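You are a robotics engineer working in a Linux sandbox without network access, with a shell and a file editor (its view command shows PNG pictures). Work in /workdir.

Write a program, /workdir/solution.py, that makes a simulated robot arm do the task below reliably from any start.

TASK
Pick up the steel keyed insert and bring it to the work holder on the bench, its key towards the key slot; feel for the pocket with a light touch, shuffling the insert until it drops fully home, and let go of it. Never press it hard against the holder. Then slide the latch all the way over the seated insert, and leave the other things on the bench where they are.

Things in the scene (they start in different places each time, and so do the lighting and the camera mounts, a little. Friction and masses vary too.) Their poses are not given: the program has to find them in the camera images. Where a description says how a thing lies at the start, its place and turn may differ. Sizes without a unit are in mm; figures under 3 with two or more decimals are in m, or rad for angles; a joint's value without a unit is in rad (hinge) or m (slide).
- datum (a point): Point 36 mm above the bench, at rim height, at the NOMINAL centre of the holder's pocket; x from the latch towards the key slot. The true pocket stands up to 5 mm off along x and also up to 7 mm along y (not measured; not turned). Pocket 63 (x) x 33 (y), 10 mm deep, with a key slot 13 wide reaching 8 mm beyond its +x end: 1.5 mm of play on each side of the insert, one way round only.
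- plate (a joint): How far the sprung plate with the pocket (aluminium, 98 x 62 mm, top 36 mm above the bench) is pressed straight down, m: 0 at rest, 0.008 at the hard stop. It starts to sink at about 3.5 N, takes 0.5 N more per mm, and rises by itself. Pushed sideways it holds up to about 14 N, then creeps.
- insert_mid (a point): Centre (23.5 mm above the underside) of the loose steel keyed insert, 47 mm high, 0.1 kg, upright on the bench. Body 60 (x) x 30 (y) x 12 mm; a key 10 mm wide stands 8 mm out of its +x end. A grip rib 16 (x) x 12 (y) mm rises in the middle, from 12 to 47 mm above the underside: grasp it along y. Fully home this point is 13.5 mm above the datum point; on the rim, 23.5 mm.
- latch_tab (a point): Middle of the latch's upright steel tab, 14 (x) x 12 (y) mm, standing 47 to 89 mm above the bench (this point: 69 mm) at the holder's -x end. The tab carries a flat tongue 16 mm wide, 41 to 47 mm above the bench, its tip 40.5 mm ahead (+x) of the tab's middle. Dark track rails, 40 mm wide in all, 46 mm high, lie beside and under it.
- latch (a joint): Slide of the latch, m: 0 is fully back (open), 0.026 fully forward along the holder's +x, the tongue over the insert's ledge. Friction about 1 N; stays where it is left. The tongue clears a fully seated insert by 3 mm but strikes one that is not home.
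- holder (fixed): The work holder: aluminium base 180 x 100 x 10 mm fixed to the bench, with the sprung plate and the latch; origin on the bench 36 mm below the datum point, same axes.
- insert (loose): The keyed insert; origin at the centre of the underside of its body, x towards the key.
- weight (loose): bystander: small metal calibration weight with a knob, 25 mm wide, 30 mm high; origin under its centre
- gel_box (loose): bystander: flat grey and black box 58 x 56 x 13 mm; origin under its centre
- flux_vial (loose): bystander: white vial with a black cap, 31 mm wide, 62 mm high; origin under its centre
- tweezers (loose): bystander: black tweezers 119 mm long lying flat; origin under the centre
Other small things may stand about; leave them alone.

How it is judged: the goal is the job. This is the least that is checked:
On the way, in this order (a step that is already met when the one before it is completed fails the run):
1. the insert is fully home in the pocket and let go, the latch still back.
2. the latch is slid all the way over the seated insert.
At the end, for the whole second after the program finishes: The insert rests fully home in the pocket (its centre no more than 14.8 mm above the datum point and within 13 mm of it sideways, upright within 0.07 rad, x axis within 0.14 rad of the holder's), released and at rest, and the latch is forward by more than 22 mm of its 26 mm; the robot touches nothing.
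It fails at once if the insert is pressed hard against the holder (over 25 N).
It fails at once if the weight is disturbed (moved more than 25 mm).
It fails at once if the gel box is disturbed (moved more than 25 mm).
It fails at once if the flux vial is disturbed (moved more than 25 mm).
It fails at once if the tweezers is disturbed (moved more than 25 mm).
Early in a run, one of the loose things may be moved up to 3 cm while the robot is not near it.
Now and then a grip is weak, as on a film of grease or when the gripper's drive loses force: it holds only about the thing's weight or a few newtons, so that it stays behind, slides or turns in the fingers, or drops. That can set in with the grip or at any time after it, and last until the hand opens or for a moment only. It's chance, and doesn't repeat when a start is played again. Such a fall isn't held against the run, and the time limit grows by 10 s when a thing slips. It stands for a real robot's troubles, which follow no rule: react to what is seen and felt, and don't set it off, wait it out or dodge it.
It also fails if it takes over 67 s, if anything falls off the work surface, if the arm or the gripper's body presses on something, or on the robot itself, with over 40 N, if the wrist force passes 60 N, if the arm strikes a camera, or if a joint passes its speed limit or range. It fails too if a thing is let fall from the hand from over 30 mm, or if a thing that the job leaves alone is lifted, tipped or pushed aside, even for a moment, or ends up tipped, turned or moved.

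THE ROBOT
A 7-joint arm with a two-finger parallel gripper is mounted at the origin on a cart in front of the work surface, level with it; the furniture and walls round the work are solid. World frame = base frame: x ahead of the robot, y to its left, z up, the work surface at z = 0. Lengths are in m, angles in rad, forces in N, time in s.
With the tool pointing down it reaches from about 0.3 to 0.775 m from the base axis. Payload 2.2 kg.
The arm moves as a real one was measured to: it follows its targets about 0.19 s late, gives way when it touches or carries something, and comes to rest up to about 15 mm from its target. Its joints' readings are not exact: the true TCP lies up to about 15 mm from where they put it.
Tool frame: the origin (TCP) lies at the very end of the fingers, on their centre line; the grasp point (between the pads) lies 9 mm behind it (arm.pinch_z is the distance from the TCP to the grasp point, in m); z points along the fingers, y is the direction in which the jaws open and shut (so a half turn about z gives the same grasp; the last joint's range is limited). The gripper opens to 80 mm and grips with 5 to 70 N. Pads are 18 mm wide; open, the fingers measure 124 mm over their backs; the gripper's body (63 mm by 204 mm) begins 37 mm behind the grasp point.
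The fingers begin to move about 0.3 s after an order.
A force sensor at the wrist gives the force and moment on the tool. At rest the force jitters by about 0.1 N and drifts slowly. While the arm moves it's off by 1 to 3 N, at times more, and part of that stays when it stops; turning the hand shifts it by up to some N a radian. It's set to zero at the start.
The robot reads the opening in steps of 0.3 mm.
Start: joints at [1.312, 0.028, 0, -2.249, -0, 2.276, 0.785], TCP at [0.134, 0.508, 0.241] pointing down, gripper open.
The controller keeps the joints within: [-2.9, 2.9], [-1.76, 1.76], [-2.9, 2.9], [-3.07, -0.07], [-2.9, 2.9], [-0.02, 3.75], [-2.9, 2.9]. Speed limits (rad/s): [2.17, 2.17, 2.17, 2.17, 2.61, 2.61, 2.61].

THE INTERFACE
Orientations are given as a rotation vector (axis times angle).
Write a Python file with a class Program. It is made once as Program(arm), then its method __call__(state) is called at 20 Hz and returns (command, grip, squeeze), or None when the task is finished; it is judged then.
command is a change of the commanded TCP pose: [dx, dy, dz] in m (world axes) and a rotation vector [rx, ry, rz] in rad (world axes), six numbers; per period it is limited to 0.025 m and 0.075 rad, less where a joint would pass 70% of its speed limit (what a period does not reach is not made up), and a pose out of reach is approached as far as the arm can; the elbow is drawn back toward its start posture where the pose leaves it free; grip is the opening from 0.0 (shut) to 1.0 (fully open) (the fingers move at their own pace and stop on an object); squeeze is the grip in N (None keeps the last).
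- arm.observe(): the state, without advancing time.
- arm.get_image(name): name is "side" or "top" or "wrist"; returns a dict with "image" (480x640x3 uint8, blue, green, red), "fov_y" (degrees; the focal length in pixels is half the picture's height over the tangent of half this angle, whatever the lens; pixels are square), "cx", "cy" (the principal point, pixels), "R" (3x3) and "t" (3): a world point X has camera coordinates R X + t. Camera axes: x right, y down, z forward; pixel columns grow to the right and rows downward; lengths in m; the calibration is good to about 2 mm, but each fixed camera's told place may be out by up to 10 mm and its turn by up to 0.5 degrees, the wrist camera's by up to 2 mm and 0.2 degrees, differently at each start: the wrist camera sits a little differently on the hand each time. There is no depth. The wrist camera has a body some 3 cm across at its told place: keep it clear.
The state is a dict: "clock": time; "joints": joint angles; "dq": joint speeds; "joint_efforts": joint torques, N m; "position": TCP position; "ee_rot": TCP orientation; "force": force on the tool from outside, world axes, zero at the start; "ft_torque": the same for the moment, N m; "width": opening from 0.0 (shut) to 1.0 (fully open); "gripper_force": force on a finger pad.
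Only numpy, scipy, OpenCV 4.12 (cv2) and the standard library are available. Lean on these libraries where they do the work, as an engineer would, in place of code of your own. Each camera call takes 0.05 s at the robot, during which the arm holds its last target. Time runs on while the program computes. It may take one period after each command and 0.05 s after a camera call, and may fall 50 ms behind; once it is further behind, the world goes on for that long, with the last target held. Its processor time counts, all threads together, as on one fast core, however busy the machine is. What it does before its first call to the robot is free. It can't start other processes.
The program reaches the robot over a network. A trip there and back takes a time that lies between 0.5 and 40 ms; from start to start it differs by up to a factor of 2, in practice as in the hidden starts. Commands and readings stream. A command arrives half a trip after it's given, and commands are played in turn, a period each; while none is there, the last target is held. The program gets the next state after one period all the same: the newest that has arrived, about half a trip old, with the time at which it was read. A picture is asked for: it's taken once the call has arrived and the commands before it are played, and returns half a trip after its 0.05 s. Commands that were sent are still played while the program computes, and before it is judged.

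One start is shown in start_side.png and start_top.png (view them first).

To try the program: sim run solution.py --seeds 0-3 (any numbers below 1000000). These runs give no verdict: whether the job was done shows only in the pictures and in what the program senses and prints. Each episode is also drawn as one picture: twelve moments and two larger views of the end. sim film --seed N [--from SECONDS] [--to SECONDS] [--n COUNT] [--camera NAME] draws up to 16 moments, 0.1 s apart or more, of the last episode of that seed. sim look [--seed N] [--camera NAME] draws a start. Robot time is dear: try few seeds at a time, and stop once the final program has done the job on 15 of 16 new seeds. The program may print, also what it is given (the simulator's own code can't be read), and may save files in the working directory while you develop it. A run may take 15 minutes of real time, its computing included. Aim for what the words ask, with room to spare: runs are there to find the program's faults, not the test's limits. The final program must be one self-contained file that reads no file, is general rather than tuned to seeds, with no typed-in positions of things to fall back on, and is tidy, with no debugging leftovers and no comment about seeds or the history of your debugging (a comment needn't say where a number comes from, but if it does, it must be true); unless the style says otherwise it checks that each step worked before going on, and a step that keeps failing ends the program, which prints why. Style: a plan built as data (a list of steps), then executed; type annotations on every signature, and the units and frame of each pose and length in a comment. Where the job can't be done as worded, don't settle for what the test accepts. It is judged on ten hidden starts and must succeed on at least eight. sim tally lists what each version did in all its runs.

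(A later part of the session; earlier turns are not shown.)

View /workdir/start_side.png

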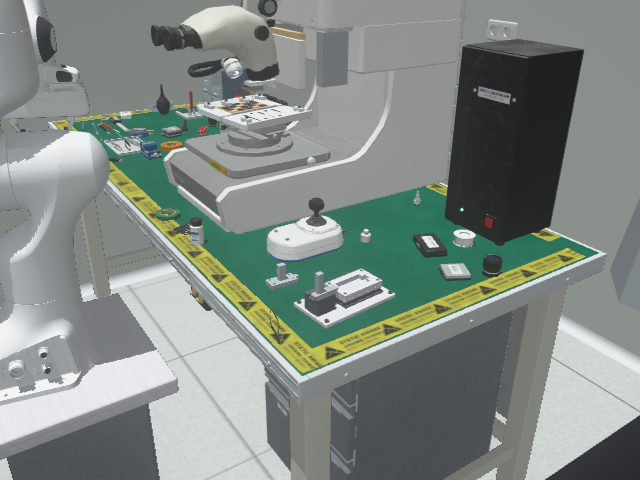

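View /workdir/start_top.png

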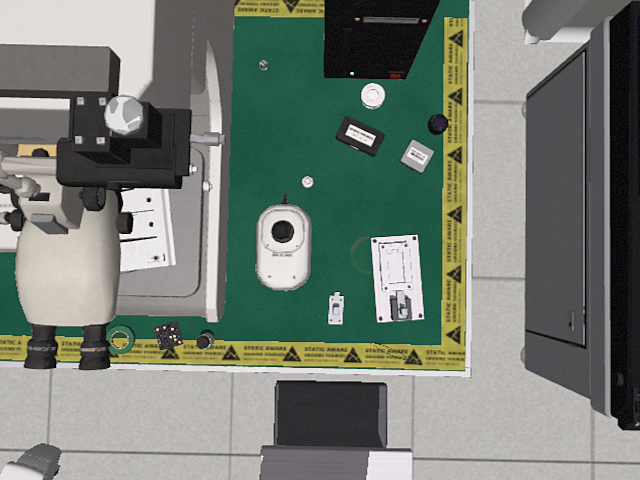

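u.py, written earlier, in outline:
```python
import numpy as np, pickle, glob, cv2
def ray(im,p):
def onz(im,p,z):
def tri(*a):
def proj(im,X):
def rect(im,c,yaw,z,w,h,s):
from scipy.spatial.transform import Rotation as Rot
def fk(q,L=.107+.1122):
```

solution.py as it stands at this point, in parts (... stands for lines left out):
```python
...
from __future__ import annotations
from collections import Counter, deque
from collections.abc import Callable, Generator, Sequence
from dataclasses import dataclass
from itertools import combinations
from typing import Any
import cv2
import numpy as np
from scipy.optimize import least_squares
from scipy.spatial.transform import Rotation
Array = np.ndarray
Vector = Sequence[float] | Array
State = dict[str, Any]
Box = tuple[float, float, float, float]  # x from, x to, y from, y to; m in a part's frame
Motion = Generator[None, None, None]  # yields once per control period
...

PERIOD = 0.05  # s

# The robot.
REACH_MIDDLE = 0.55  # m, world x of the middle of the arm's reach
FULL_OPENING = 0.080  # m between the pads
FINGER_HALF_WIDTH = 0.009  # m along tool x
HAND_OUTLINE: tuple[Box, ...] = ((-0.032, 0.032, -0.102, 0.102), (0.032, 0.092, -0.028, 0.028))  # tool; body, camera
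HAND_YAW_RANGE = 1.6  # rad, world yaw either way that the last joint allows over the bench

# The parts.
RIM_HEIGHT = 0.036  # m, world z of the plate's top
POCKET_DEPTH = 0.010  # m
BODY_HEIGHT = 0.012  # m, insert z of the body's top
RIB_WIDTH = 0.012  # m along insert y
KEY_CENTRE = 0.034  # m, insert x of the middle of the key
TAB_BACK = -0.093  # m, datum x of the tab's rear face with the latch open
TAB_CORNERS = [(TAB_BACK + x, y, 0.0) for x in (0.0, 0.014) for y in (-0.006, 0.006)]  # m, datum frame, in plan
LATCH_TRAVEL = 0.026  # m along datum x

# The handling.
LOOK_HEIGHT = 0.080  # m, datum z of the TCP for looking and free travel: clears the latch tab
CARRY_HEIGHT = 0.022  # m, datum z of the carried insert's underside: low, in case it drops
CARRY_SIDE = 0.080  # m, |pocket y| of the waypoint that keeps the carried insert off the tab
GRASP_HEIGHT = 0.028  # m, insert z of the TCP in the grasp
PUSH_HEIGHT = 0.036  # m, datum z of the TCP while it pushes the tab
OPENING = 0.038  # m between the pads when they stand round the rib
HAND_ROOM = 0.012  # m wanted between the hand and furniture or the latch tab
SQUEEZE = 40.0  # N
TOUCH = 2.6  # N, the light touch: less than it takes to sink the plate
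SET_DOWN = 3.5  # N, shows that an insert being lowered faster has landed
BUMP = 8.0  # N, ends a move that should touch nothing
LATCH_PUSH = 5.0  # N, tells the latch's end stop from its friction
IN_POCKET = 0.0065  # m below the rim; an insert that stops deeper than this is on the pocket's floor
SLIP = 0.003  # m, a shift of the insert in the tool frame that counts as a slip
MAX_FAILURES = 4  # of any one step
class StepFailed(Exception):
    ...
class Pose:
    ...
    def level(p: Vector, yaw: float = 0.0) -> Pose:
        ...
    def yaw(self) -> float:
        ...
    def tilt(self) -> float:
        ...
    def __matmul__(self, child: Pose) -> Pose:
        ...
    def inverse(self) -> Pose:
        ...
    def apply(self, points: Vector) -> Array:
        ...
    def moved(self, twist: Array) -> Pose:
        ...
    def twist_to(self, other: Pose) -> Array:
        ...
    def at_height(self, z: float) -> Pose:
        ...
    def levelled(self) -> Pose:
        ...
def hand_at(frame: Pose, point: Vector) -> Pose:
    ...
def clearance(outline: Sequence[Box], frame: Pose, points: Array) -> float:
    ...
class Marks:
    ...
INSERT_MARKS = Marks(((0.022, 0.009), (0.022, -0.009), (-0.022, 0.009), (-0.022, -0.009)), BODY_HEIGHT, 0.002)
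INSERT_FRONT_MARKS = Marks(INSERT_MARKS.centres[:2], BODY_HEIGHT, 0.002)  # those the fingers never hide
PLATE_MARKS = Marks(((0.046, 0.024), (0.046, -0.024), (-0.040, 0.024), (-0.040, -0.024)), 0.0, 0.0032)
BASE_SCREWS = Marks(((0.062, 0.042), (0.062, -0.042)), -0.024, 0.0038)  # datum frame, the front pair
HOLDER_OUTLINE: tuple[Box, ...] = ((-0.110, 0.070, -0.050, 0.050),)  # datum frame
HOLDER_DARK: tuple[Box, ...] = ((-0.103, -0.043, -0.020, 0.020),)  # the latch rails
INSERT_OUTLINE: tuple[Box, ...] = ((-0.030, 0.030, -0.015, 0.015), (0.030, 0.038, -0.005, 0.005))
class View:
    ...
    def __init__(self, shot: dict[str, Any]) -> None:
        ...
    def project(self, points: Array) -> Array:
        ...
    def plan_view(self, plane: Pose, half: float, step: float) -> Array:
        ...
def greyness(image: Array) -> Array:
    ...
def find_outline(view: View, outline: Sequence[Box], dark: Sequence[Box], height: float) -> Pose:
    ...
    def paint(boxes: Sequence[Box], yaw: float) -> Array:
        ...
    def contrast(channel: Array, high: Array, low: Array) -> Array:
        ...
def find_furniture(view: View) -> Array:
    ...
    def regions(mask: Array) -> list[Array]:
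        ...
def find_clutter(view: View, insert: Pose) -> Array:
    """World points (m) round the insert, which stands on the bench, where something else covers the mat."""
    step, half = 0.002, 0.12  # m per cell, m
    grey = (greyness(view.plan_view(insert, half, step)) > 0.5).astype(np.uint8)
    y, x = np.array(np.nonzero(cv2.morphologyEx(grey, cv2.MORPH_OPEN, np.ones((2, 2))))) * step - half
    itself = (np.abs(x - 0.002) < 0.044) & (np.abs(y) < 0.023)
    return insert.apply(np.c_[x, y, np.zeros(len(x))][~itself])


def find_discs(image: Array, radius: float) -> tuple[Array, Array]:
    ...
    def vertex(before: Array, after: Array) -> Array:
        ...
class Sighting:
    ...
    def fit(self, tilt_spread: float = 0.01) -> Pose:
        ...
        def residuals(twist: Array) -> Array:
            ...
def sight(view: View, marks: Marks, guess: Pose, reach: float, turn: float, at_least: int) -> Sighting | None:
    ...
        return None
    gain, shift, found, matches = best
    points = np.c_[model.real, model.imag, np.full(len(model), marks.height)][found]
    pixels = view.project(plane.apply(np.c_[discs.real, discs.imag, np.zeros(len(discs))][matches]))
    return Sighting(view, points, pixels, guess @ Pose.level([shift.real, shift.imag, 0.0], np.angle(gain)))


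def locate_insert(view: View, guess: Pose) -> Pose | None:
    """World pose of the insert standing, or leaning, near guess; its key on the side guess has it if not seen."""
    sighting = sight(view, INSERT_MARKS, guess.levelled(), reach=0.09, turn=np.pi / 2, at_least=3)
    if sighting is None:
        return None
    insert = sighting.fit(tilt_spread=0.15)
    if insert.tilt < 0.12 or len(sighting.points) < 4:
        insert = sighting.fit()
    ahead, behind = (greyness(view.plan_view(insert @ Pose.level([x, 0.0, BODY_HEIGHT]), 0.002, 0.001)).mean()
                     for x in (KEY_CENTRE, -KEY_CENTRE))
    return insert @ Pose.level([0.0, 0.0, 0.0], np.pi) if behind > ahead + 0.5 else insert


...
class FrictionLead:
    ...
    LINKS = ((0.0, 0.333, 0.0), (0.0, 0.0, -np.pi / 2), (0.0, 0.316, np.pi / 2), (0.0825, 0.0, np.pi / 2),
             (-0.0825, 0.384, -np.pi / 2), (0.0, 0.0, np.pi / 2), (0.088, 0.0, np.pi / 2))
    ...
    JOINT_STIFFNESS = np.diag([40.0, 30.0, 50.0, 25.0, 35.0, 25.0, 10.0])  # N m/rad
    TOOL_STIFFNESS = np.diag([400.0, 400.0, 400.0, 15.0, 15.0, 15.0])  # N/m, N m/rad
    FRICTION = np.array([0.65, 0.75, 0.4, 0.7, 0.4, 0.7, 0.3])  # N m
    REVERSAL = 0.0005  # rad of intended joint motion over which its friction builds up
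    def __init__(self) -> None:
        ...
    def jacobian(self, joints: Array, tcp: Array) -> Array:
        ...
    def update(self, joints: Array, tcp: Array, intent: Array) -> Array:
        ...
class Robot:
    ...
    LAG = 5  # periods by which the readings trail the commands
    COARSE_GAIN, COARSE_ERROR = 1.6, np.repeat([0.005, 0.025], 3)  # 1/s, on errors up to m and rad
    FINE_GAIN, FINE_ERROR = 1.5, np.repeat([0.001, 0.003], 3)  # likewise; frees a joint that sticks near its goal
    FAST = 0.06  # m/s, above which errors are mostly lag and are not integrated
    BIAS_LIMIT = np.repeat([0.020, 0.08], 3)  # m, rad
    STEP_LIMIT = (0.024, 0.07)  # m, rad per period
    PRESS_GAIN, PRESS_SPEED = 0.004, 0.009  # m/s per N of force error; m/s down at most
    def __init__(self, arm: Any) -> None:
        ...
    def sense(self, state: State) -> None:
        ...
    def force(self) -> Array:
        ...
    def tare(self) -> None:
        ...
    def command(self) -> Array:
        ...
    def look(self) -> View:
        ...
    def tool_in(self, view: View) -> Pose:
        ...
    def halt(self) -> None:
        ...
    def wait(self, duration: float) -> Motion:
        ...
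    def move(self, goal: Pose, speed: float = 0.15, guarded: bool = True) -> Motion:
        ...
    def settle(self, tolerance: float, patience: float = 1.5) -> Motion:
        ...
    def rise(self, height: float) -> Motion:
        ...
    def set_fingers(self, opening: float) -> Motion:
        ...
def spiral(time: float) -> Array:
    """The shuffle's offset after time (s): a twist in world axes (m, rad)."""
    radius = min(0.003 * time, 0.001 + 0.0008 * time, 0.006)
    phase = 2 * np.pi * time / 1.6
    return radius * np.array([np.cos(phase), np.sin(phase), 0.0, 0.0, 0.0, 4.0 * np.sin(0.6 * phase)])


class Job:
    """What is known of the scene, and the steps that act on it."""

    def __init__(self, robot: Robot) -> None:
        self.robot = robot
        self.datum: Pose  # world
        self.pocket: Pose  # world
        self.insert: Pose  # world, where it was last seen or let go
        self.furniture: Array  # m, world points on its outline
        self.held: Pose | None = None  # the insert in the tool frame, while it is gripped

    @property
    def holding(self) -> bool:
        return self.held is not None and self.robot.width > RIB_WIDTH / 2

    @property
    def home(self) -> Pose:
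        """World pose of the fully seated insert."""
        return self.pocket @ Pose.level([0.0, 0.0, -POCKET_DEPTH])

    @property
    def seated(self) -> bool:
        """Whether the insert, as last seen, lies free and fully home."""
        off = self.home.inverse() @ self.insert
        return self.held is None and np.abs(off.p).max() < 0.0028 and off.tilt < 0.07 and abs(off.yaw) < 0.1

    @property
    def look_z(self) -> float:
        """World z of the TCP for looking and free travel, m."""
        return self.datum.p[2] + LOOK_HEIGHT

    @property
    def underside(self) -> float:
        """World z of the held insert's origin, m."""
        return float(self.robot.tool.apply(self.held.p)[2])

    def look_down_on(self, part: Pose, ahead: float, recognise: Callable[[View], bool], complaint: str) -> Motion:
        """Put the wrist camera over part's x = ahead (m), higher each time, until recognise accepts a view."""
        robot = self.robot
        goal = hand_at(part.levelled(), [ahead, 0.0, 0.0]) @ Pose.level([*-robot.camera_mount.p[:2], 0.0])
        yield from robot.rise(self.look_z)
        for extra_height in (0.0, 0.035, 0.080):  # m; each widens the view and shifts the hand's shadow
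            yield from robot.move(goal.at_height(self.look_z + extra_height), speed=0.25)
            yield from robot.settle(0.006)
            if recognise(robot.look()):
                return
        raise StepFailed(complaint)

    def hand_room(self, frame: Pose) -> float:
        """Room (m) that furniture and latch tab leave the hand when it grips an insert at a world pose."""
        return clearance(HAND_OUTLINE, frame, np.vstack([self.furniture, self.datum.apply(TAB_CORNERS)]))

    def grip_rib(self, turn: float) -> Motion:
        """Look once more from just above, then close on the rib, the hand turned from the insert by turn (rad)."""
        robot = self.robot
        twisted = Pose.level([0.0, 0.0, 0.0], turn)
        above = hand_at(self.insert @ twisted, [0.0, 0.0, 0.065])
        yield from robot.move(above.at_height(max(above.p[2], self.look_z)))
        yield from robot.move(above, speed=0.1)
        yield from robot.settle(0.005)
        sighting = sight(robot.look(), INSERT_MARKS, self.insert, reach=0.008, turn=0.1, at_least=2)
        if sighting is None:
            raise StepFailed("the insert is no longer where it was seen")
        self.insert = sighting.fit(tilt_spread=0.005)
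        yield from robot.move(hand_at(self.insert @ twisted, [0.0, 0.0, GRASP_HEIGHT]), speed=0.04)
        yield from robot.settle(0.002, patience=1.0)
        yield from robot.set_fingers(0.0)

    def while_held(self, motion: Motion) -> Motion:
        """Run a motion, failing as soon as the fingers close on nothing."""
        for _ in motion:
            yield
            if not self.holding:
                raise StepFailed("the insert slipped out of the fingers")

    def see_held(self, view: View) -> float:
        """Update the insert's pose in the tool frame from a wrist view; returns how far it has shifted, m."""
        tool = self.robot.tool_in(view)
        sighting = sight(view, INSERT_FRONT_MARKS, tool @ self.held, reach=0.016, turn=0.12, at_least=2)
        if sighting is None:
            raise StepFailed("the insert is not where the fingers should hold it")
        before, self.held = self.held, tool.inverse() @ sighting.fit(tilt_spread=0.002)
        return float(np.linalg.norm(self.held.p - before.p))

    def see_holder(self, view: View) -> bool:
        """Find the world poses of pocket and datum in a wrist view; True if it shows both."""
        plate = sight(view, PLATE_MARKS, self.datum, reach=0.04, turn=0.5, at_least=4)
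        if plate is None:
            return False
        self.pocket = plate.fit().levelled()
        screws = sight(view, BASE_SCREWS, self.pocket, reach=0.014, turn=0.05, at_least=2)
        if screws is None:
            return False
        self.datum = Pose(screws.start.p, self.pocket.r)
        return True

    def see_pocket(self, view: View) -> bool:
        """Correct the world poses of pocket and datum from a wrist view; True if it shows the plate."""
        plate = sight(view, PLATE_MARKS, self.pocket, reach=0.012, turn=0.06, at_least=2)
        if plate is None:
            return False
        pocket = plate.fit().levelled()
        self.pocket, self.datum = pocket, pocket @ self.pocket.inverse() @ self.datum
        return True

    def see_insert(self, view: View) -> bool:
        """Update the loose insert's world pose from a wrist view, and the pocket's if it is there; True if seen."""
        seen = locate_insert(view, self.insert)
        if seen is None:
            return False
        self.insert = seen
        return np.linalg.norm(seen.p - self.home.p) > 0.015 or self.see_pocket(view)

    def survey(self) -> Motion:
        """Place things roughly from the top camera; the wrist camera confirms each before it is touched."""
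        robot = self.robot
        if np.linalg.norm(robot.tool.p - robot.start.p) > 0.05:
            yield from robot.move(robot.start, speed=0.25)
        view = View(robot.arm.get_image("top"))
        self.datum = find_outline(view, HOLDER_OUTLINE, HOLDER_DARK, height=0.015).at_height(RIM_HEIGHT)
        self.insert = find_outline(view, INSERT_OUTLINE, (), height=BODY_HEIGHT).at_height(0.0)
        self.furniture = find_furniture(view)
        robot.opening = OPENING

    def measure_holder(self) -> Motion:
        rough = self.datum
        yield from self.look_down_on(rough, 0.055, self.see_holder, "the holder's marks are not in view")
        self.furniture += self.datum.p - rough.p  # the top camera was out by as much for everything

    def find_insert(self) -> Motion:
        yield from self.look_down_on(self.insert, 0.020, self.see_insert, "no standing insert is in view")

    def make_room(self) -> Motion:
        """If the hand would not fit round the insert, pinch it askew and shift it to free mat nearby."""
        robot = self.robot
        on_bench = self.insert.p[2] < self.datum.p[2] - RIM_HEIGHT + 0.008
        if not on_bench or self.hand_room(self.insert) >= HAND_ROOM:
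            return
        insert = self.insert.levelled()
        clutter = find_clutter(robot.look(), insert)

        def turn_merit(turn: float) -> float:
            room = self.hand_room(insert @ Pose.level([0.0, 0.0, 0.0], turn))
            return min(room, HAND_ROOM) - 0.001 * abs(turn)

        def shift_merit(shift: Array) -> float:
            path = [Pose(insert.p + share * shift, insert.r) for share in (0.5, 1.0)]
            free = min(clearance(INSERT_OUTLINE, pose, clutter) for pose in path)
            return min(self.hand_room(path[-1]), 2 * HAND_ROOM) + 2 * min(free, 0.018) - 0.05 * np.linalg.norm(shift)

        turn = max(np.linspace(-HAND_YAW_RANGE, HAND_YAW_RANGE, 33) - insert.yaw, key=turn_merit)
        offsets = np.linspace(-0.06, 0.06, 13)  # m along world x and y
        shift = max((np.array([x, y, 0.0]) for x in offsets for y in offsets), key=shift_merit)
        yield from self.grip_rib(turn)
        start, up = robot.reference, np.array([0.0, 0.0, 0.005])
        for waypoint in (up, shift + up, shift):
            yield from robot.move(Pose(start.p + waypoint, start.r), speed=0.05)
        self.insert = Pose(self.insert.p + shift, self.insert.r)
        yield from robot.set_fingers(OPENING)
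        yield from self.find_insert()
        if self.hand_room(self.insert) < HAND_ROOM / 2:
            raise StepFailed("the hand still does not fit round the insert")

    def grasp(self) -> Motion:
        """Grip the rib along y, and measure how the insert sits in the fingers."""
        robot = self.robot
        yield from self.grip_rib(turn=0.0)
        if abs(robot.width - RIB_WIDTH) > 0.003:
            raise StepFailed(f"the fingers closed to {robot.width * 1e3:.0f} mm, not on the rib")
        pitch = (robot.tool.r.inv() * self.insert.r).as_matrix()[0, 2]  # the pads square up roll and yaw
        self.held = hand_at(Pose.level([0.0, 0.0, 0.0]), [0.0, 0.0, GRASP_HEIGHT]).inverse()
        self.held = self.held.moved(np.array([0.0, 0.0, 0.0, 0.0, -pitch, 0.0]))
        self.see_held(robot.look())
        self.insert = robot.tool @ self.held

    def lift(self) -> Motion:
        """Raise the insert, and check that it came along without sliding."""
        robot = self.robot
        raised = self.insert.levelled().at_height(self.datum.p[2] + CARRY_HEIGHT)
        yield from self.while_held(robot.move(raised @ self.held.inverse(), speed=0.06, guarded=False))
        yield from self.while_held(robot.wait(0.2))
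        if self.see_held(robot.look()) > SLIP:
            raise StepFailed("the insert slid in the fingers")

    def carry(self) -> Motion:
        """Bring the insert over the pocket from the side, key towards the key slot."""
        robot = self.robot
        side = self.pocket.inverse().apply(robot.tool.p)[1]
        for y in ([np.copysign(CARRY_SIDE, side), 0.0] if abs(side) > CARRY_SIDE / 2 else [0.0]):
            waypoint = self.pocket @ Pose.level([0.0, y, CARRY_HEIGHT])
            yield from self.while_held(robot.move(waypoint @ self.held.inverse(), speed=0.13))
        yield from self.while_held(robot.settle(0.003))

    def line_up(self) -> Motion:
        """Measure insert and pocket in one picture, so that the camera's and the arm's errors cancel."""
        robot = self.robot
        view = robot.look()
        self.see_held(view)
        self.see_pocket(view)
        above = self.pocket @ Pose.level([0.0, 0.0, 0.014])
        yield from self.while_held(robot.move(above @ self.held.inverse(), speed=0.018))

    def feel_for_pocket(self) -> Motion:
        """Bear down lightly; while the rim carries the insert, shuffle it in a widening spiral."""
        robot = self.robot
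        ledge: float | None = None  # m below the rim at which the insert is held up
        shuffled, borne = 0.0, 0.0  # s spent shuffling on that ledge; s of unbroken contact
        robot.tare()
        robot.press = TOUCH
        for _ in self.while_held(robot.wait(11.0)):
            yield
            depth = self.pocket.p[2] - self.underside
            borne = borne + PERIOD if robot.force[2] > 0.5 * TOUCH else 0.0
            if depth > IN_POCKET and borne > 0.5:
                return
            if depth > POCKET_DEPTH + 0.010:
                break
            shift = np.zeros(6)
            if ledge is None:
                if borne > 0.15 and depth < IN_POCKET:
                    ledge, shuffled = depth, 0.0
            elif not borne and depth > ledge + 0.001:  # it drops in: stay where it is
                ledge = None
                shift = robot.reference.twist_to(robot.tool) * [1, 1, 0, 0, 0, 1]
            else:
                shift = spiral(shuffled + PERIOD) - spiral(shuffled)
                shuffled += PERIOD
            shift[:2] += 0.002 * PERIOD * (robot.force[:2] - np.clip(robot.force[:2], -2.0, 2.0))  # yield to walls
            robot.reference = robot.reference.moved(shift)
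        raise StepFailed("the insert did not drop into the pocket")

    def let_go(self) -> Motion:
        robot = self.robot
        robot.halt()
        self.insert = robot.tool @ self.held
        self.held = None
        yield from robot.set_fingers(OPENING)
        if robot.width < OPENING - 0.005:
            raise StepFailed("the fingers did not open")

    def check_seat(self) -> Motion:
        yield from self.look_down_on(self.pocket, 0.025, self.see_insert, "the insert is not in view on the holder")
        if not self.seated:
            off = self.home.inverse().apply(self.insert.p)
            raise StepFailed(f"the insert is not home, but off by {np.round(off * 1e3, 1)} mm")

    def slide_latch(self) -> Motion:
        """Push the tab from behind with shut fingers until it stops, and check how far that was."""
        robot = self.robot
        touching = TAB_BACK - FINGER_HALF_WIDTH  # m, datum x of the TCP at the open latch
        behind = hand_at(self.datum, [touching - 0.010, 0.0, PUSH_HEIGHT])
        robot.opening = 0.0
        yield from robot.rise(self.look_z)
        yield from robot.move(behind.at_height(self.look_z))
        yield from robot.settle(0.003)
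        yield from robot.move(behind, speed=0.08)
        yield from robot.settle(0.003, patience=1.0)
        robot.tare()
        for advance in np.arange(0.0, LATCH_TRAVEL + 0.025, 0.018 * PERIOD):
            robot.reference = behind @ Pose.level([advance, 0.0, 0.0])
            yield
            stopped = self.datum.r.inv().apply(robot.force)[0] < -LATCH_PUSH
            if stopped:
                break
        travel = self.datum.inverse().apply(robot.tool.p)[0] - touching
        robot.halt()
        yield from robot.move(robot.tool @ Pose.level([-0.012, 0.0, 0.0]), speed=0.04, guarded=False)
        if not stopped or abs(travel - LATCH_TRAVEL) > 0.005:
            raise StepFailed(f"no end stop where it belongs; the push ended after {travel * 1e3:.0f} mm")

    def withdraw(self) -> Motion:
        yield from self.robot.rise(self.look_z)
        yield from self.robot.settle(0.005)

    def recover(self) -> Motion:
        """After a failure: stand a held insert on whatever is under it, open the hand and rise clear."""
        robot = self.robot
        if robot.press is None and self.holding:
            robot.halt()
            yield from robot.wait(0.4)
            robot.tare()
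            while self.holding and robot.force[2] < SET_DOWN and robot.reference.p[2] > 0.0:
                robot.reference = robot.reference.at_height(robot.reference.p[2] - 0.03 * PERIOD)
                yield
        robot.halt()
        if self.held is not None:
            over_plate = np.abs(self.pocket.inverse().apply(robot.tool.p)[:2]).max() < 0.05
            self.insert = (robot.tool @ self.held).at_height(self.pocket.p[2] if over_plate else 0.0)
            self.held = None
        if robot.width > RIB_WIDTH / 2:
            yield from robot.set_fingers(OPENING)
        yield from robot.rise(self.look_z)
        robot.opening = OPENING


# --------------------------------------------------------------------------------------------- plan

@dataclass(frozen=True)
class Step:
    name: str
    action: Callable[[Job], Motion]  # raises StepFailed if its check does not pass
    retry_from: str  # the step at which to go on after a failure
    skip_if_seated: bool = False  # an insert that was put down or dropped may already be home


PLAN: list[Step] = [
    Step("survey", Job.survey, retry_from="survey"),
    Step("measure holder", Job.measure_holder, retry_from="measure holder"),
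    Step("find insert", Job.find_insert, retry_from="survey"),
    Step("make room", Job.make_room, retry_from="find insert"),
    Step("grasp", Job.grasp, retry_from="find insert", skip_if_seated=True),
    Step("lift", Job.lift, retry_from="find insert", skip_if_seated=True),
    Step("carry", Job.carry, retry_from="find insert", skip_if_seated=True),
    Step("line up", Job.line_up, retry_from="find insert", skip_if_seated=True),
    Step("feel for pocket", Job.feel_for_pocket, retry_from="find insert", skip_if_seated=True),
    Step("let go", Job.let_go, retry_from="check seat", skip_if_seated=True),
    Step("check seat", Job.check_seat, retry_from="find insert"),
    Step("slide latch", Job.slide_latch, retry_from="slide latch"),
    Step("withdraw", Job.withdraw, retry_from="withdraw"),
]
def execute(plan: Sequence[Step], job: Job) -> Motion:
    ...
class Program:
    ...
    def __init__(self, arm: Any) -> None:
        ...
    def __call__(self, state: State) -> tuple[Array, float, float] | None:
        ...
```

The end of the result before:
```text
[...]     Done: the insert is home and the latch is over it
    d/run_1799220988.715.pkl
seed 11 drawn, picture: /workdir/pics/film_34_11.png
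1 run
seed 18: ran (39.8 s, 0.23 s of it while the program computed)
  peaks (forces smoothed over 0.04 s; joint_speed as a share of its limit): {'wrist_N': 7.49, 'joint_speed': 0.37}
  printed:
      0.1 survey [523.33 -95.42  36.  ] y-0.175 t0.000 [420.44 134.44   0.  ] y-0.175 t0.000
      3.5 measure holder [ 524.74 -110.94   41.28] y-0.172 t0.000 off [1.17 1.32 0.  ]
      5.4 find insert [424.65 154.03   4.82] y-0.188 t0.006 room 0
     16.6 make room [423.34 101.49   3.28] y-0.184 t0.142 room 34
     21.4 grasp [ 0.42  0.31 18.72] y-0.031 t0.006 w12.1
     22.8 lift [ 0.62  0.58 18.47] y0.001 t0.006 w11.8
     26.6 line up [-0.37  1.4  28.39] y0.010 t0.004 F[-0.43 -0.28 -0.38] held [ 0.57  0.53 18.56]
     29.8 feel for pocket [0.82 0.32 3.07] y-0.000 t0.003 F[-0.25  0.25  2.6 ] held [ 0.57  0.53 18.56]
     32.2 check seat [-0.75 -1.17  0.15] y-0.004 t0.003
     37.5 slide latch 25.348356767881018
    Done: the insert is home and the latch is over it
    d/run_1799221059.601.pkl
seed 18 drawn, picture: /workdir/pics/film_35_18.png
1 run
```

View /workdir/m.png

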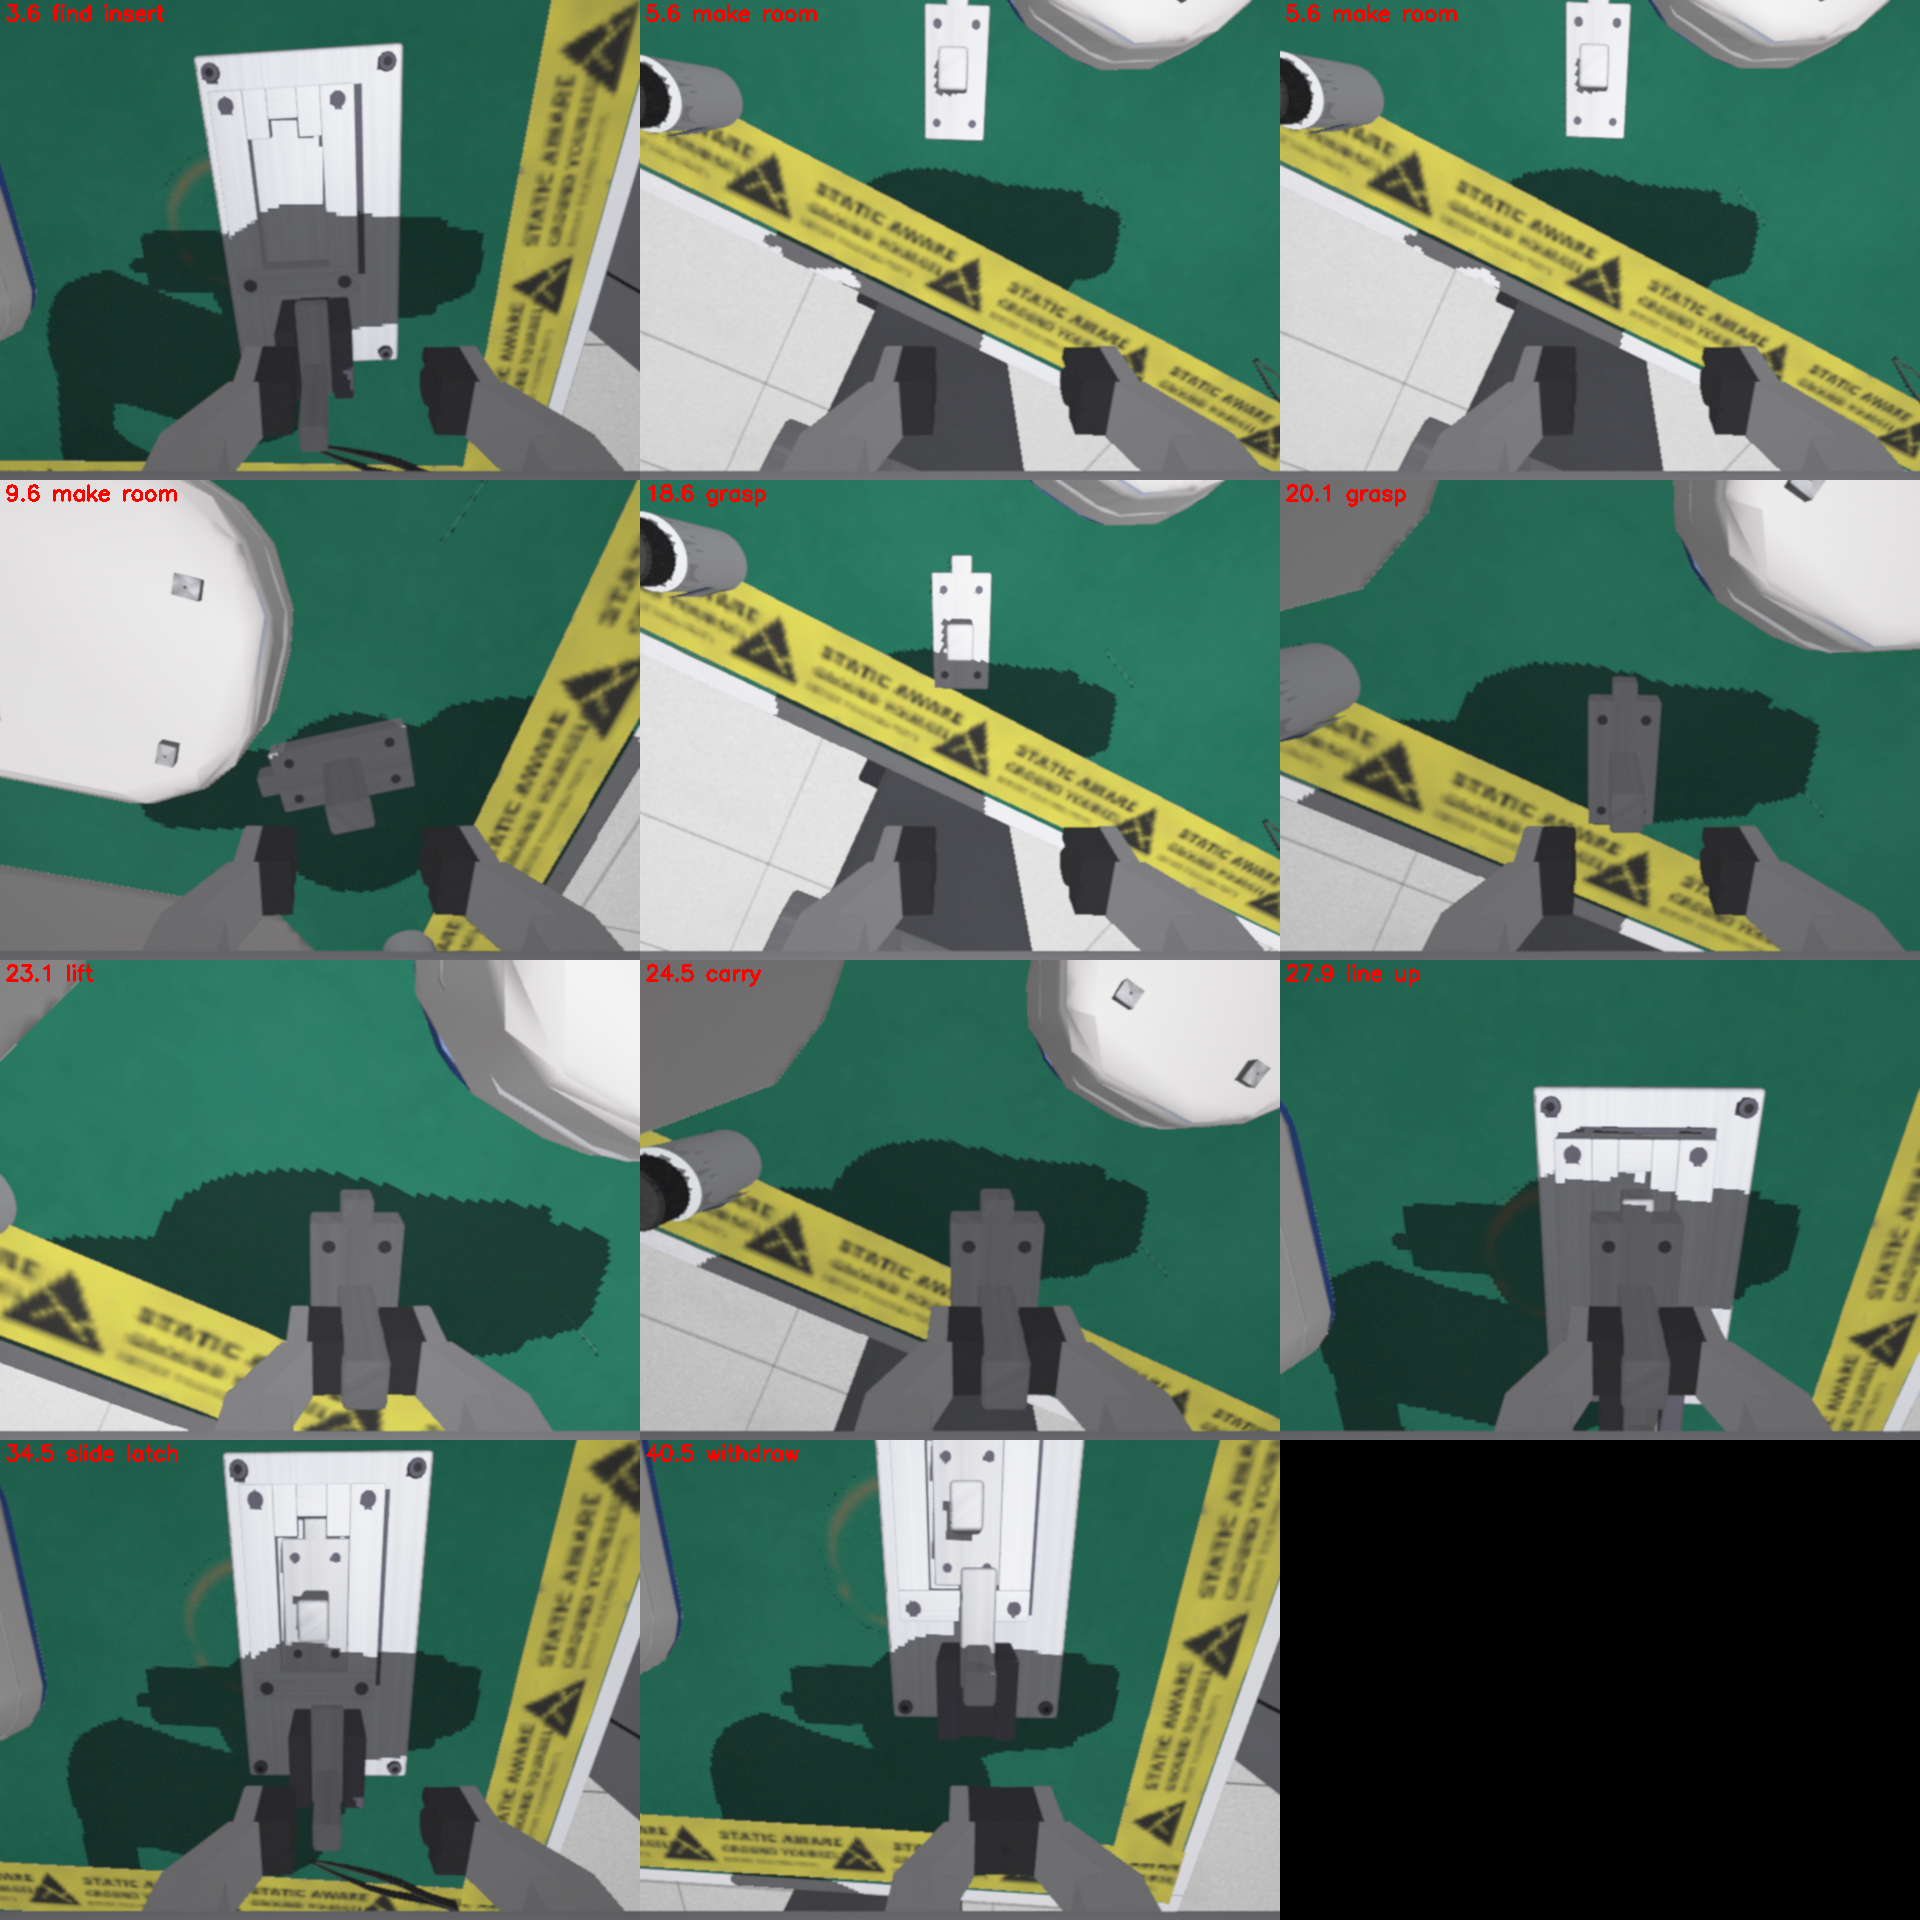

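```bash
cd /workdir; python3 - <<'E'
s=open('solution.py').read()
def rep(a,b):
    global s
    assert s.count(a)>=1,a
    s=s.replace(a,b)
rep('''def locate_insert(view: View, guess: Pose) -> Pose | None:
    """World pose of the insert standing, or leaning, near guess; its key on the side guess has it if not seen."""
''','''def locate_insert(view: View, guess: Pose, levels: Array) -> Pose | None:
    """World pose of the insert near guess, which also settles the key's side if the view does not.

    levels holds the world z (m) of the flat faces it can stand on; only between them can it lean.
    """
''')
rep('''    insert = sighting.fit(tilt_spread=0.15)
    if insert.tilt < 0.12 or len(sighting.points) < 4:
        insert = sighting.fit()
''','''    insert, leaning = sighting.fit(), sighting.fit(tilt_spread=0.15)
    if len(sighting.points) == 4 and leaning.tilt > 0.1 and np.abs(levels - leaning.p[2]).min() > 0.003:
        insert = leaning
''')
rep("seen = locate_insert(view, self.insert)","seen = locate_insert(view, self.insert, self.pocket.p[2] - np.array([RIM_HEIGHT, POCKET_DEPTH, 0.0]))")
rep("GRASP_HEIGHT = 0.028  # m, insert z of the TCP in the grasp","GRASP_HEIGHT = 0.030  # m, insert z of the TCP in the grasp: high, so that the hand clears the vial")
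rep("above = hand_at(self.insert @ twisted, [0.0, 0.0, 0.065])","above = hand_at(self.insert @ twisted, [0.0, 0.0, 0.065])  # a little over the rib's top")
rep('''HAND_OUTLINE: tuple[Box, ...] = ((-0.032, 0.032, -0.102, 0.102), (0.032, 0.092, -0.028, 0.028))  # tool; body, camera''','''HAND_OUTLINE: tuple[Box, ...] = (  # m, tool frame
    (-0.032, 0.032, -0.102, 0.102),  # the gripper's body
    (0.032, 0.092, -0.028, 0.028),  # the wrist camera
)''')
rep("    itself = (np.abs(x - 0.002) < 0.044) & (np.abs(y) < 0.023)\n","    itself = (np.abs(x - 0.002) < 0.044) & (np.abs(y) < 0.023)  # m, insert frame: its outline and a margin\n")
open('solution.py','w').write(s)
E
awk 'length>120' solution.py
python3 - <<'E'
from u import *
import solution as S
for fn in sorted(glob.glob('d/run*'))[1:]:
    L=pickle.load(open(fn,'rb'));pz=None
    for k,n,im in L['ims']:
        if n!='wrist' or k==0: continue
        ev=[e for j,e in L['ev'] if j<k][-1];v=S.View(im);x=v.camera.r.apply([0,-1,0]);yaw=np.arctan2(x[1],x[0])
        if pz is None:
            s=S.sight(v,S.PLATE_MARKS,S.Pose.level([*v.camera.p[:2],.036],yaw)@S.Pose.level([-.055,0,0]),.04,.5,4);pz=s and s.fit().p[2];continue
        if ev not in('find insert','check seat','make room'): continue
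        g=S.Pose.level([*v.camera.p[:2],.03 if ev=='check seat' else 0.01],yaw);p=S.locate_insert(v,g,pz-np.array([.036,.01,0]))
        if p is None or p.tilt>.03: print(fn[-11:],ev,p and (round((p.p[2]-pz)*1e3,1),round(p.tilt,2)))
E
sed -n '/^class FrictionLead/,/^    def underside/p' solution.py
```

```text
217.540.pkl find insert (np.float64(-4.7), 0.2)
427.407.pkl find insert (np.float64(-3.9), 0.21)
812.174.pkl find insert None
812.174.pkl find insert None
812.174.pkl find insert None
812.174.pkl find insert None
812.174.pkl find insert None
458.542.pkl find insert None
458.542.pkl find insert None
458.542.pkl find insert None
class FrictionLead:
    """How far the command has to lead the tool for the arm's springs to overcome its joints' friction."""

    # Per joint: modified Denavit-Hartenberg a (m), d (m) and alpha (rad).
    LINKS = ((0.0, 0.333, 0.0), (0.0, 0.0, -np.pi / 2), (0.0, 0.316, np.pi / 2), (0.0825, 0.0, np.pi / 2),
             (-0.0825, 0.384, -np.pi / 2), (0.0, 0.0, np.pi / 2), (0.088, 0.0, np.pi / 2))
    # Rough values that match logged moves; the pose loop makes up the rest.
    JOINT_STIFFNESS = np.diag([40.0, 30.0, 50.0, 25.0, 35.0, 25.0, 10.0])  # N m/rad
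    TOOL_STIFFNESS = np.diag([400.0, 400.0, 400.0, 15.0, 15.0, 15.0])  # N/m, N m/rad
    FRICTION = np.array([0.65, 0.75, 0.4, 0.7, 0.4, 0.7, 0.3])  # N m
    REVERSAL = 0.0005  # rad of intended joint motion over which its friction builds up

    def __init__(self) -> None:
        self.direction = np.zeros(7)  # -1 to 1 per joint

    def jacobian(self, joints: Array, tcp: Array) -> Array:
        """Tool twist (world axes) per joint motion, at the joints' angles (rad) and the world TCP (m)."""
        frame, columns = Pose.level([0.0, 0.0, 0.0]), []
        for (a, d, alpha), angle in zip(self.LINKS, joints):
            frame = frame @ Pose(np.array([a, 0.0, 0.0]), Rotation.from_rotvec([alpha, 0.0, 0.0]))
            frame = frame @ Pose.level([0.0, 0.0, d], angle)
            axis = frame.r.as_matrix()[:, 2]
            columns.append(np.r_[np.cross(axis, tcp - frame.p), axis])
        return np.array(columns).T

    def update(self, joints: Array, tcp: Array, intent: Array) -> Array:
        """The lead for this period's intended motion; both are twists in world axes (m, rad)."""
        jacobian = self.jacobian(joints, tcp)
        self.direction = np.clip(self.direction + np.linalg.pinv(jacobian) @ intent / self.REVERSAL, -1.0, 1.0)
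        stiffness = self.JOINT_STIFFNESS + jacobian.T @ self.TOOL_STIFFNESS @ jacobian
        return jacobian @ np.linalg.solve(stiffness, self.FRICTION * self.direction)


class Robot:
    """The arm under a pose loop that works off its joints' friction, and the moves built on it."""

    LAG = 5  # periods by which the readings trail the commands
    COARSE_GAIN, COARSE_ERROR = 1.6, np.repeat([0.005, 0.025], 3)  # 1/s, on errors up to m and rad
    FINE_GAIN, FINE_ERROR = 1.5, np.repeat([0.001, 0.003], 3)  # likewise; frees a joint that sticks near its goal
    FAST = 0.06  # m/s, above which errors are mostly lag and are not integrated
    BIAS_LIMIT = np.repeat([0.020, 0.08], 3)  # m, rad
    STEP_LIMIT = (0.024, 0.07)  # m, rad per period
    PRESS_GAIN, PRESS_SPEED = 0.004, 0.009  # m/s per N of force error; m/s down at most

    def __init__(self, arm: Any) -> None:
        self.arm = arm
        self.forces: deque[Array] = deque(maxlen=6)
        self.force_zero = np.zeros(3)  # N, world axes
        self.sense(arm.observe())
        self.camera_mount = self.tool.inverse() @ View(arm.get_image("wrist")).camera  # tool frame
        self.start = self.tool  # world; from here the arm hides nothing from the top camera
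        self.reference = self.tool  # world: where the tool should go
        self.trail = deque([self.tool], maxlen=self.LAG + 1)  # world: the latest references
        self.commanded = self.tool  # world: the sum of the commands sent
        self.bias = np.zeros(6)  # m and rad, world axes: the loop's integral
        self.friction = FrictionLead()
        self.press: float | None = None  # N; if set, height follows this downward force instead
        self.opening = FULL_OPENING  # m

    def sense(self, state: State) -> None:
        self.tool = Pose(np.array(state["position"]), Rotation.from_rotvec(state["ee_rot"]))  # world
        self.joints = np.array(state["joints"])  # rad
        self.width = state["width"] * FULL_OPENING  # m
        self.forces.append(np.array(state["force"]))

    @property
    def force(self) -> Array:
        """Force on the tool since the last tare, N, world axes."""
        return np.mean(list(self.forces)[-2:], axis=0) - self.force_zero

    def tare(self) -> None:
        self.force_zero = np.mean(self.forces, axis=0)

    def command(self) -> Array:
        """The change of the commanded pose for this period: m and rad, world axes."""
        if self.press is not None:
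            rise = max(self.PRESS_GAIN * (self.force[2] - self.press), -self.PRESS_SPEED) * PERIOD
            self.reference = self.reference.at_height(self.reference.p[2] + rise)
        intent = self.trail[-1].twist_to(self.reference)
        self.trail.append(self.reference)
        error = self.tool.twist_to(self.trail[0])
        if self.press is not None and self.force[2] > 0.3 * self.press:  # contact: force sets the height
            intent[2] = 0.0
        elif np.linalg.norm(self.reference.p - self.trail[0].p) < self.FAST * self.LAG * PERIOD:
            self.bias += PERIOD * (self.COARSE_GAIN * np.clip(error, -self.COARSE_ERROR, self.COARSE_ERROR)
                                   + self.FINE_GAIN * np.clip(error, -self.FINE_ERROR, self.FINE_ERROR))
        else:
            self.bias *= 0.95
        self.bias = np.clip(self.bias, -self.BIAS_LIMIT, self.BIAS_LIMIT)
        lead = self.friction.update(self.joints, self.tool.p, intent)
        change = self.commanded.twist_to(self.reference.moved(self.bias + lead))
        change /= max(1.0, *(np.linalg.norm(change.reshape(2, 3), axis=1) / self.STEP_LIMIT))
        self.commanded = self.commanded.moved(change)
        return change

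    def look(self) -> View:
        return View(self.arm.get_image("wrist"))

    def tool_in(self, view: View) -> Pose:
        """World pose of the tool at the moment of a wrist picture."""
        return view.camera @ self.camera_mount.inverse()

    def halt(self) -> None:
        """Stay where the tool is now, and stop leaning on anything."""
        self.press = None
        self.reference = self.tool
        self.trail.extend([self.tool] * self.trail.maxlen)
        self.bias = np.zeros(6)

    def wait(self, duration: float) -> Motion:
        for _ in range(round(duration / PERIOD)):
            yield

    def move(self, goal: Pose, speed: float = 0.15, guarded: bool = True) -> Motion:
        """Lead the tool straight to a world pose at a mean speed (m/s); if guarded, fail on a bump."""
        start = self.reference
        twist = start.twist_to(goal)
        duration = max(np.linalg.norm(twist[:3]) / speed, np.linalg.norm(twist[3:]) / 0.7) + 0.2
        self.tare()
        for share in np.linspace(0.0, 1.0, round(duration / PERIOD) + 1)[1:]:
            self.reference = start.moved(twist * share ** 2 * (3 - 2 * share))
            yield
            if guarded and np.linalg.norm(self.force) > BUMP:
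                raise StepFailed("the hand met something in its way")

    def settle(self, tolerance: float, patience: float = 1.5) -> Motion:
        """Wait up to patience (s) for the tool to be within tolerance (m) of the reference."""
        lever = 0.06  # m at which an angle counts as a distance
        steady = 0
        for _ in range(round(patience / PERIOD)):
            yield
            error = self.tool.twist_to(self.reference)
            miss = max(np.linalg.norm(error[:3]), abs(error[5]) * lever)
            steady = steady + 1 if miss < tolerance else 0
            if steady == 3:
                return
        if miss > 0.008:
            raise StepFailed(f"the arm stopped {miss * 1e3:.0f} mm short of its goal")

    def rise(self, height: float) -> Motion:
        """Go straight up until the TCP is at world z = height (m), unless it is there already."""
        if self.reference.p[2] < height - 0.002:
            yield from self.move(self.reference.at_height(height), speed=0.12, guarded=False)

    def set_fingers(self, opening: float) -> Motion:
        """Order an opening (m) and wait until the fingers have reached it or stopped on something."""
        self.opening = opening
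        yield from self.wait(0.45)
        for _ in range(round(1.5 / PERIOD)):
            before = self.width
            yield from self.wait(0.1)
            if abs(self.width - before) < 0.0005:
                return


# -------------------------------------------------------------------------------------------- steps

def spiral(time: float) -> Array:
    """The shuffle's offset after time (s): a twist in world axes (m, rad)."""
    radius = min(0.003 * time, 0.001 + 0.0008 * time, 0.006)
    phase = 2 * np.pi * time / 1.6
    return radius * np.array([np.cos(phase), np.sin(phase), 0.0, 0.0, 0.0, 4.0 * np.sin(0.6 * phase)])


class Job:
    """What is known of the scene, and the steps that act on it."""

    def __init__(self, robot: Robot) -> None:
        self.robot = robot
        self.datum: Pose  # world
        self.pocket: Pose  # world
        self.insert: Pose  # world, where it was last seen or let go
        self.furniture: Array  # m, world points on its outline
        self.held: Pose | None = None  # the insert in the tool frame, while it is gripped

    @property
    def holding(self) -> bool:
        return self.held is not None and self.robot.width > RIB_WIDTH / 2

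    @property
    def home(self) -> Pose:
        """World pose of the fully seated insert."""
        return self.pocket @ Pose.level([0.0, 0.0, -POCKET_DEPTH])

    @property
    def seated(self) -> bool:
        """Whether the insert, as last seen, lies free and fully home."""
        off = self.home.inverse() @ self.insert
        return self.held is None and np.abs(off.p).max() < 0.0028 and off.tilt < 0.07 and abs(off.yaw) < 0.1

    @property
    def look_z(self) -> float:
        """World z of the TCP for looking and free travel, m."""
        return self.datum.p[2] + LOOK_HEIGHT

    @property
    def underside(self) -> float:
```

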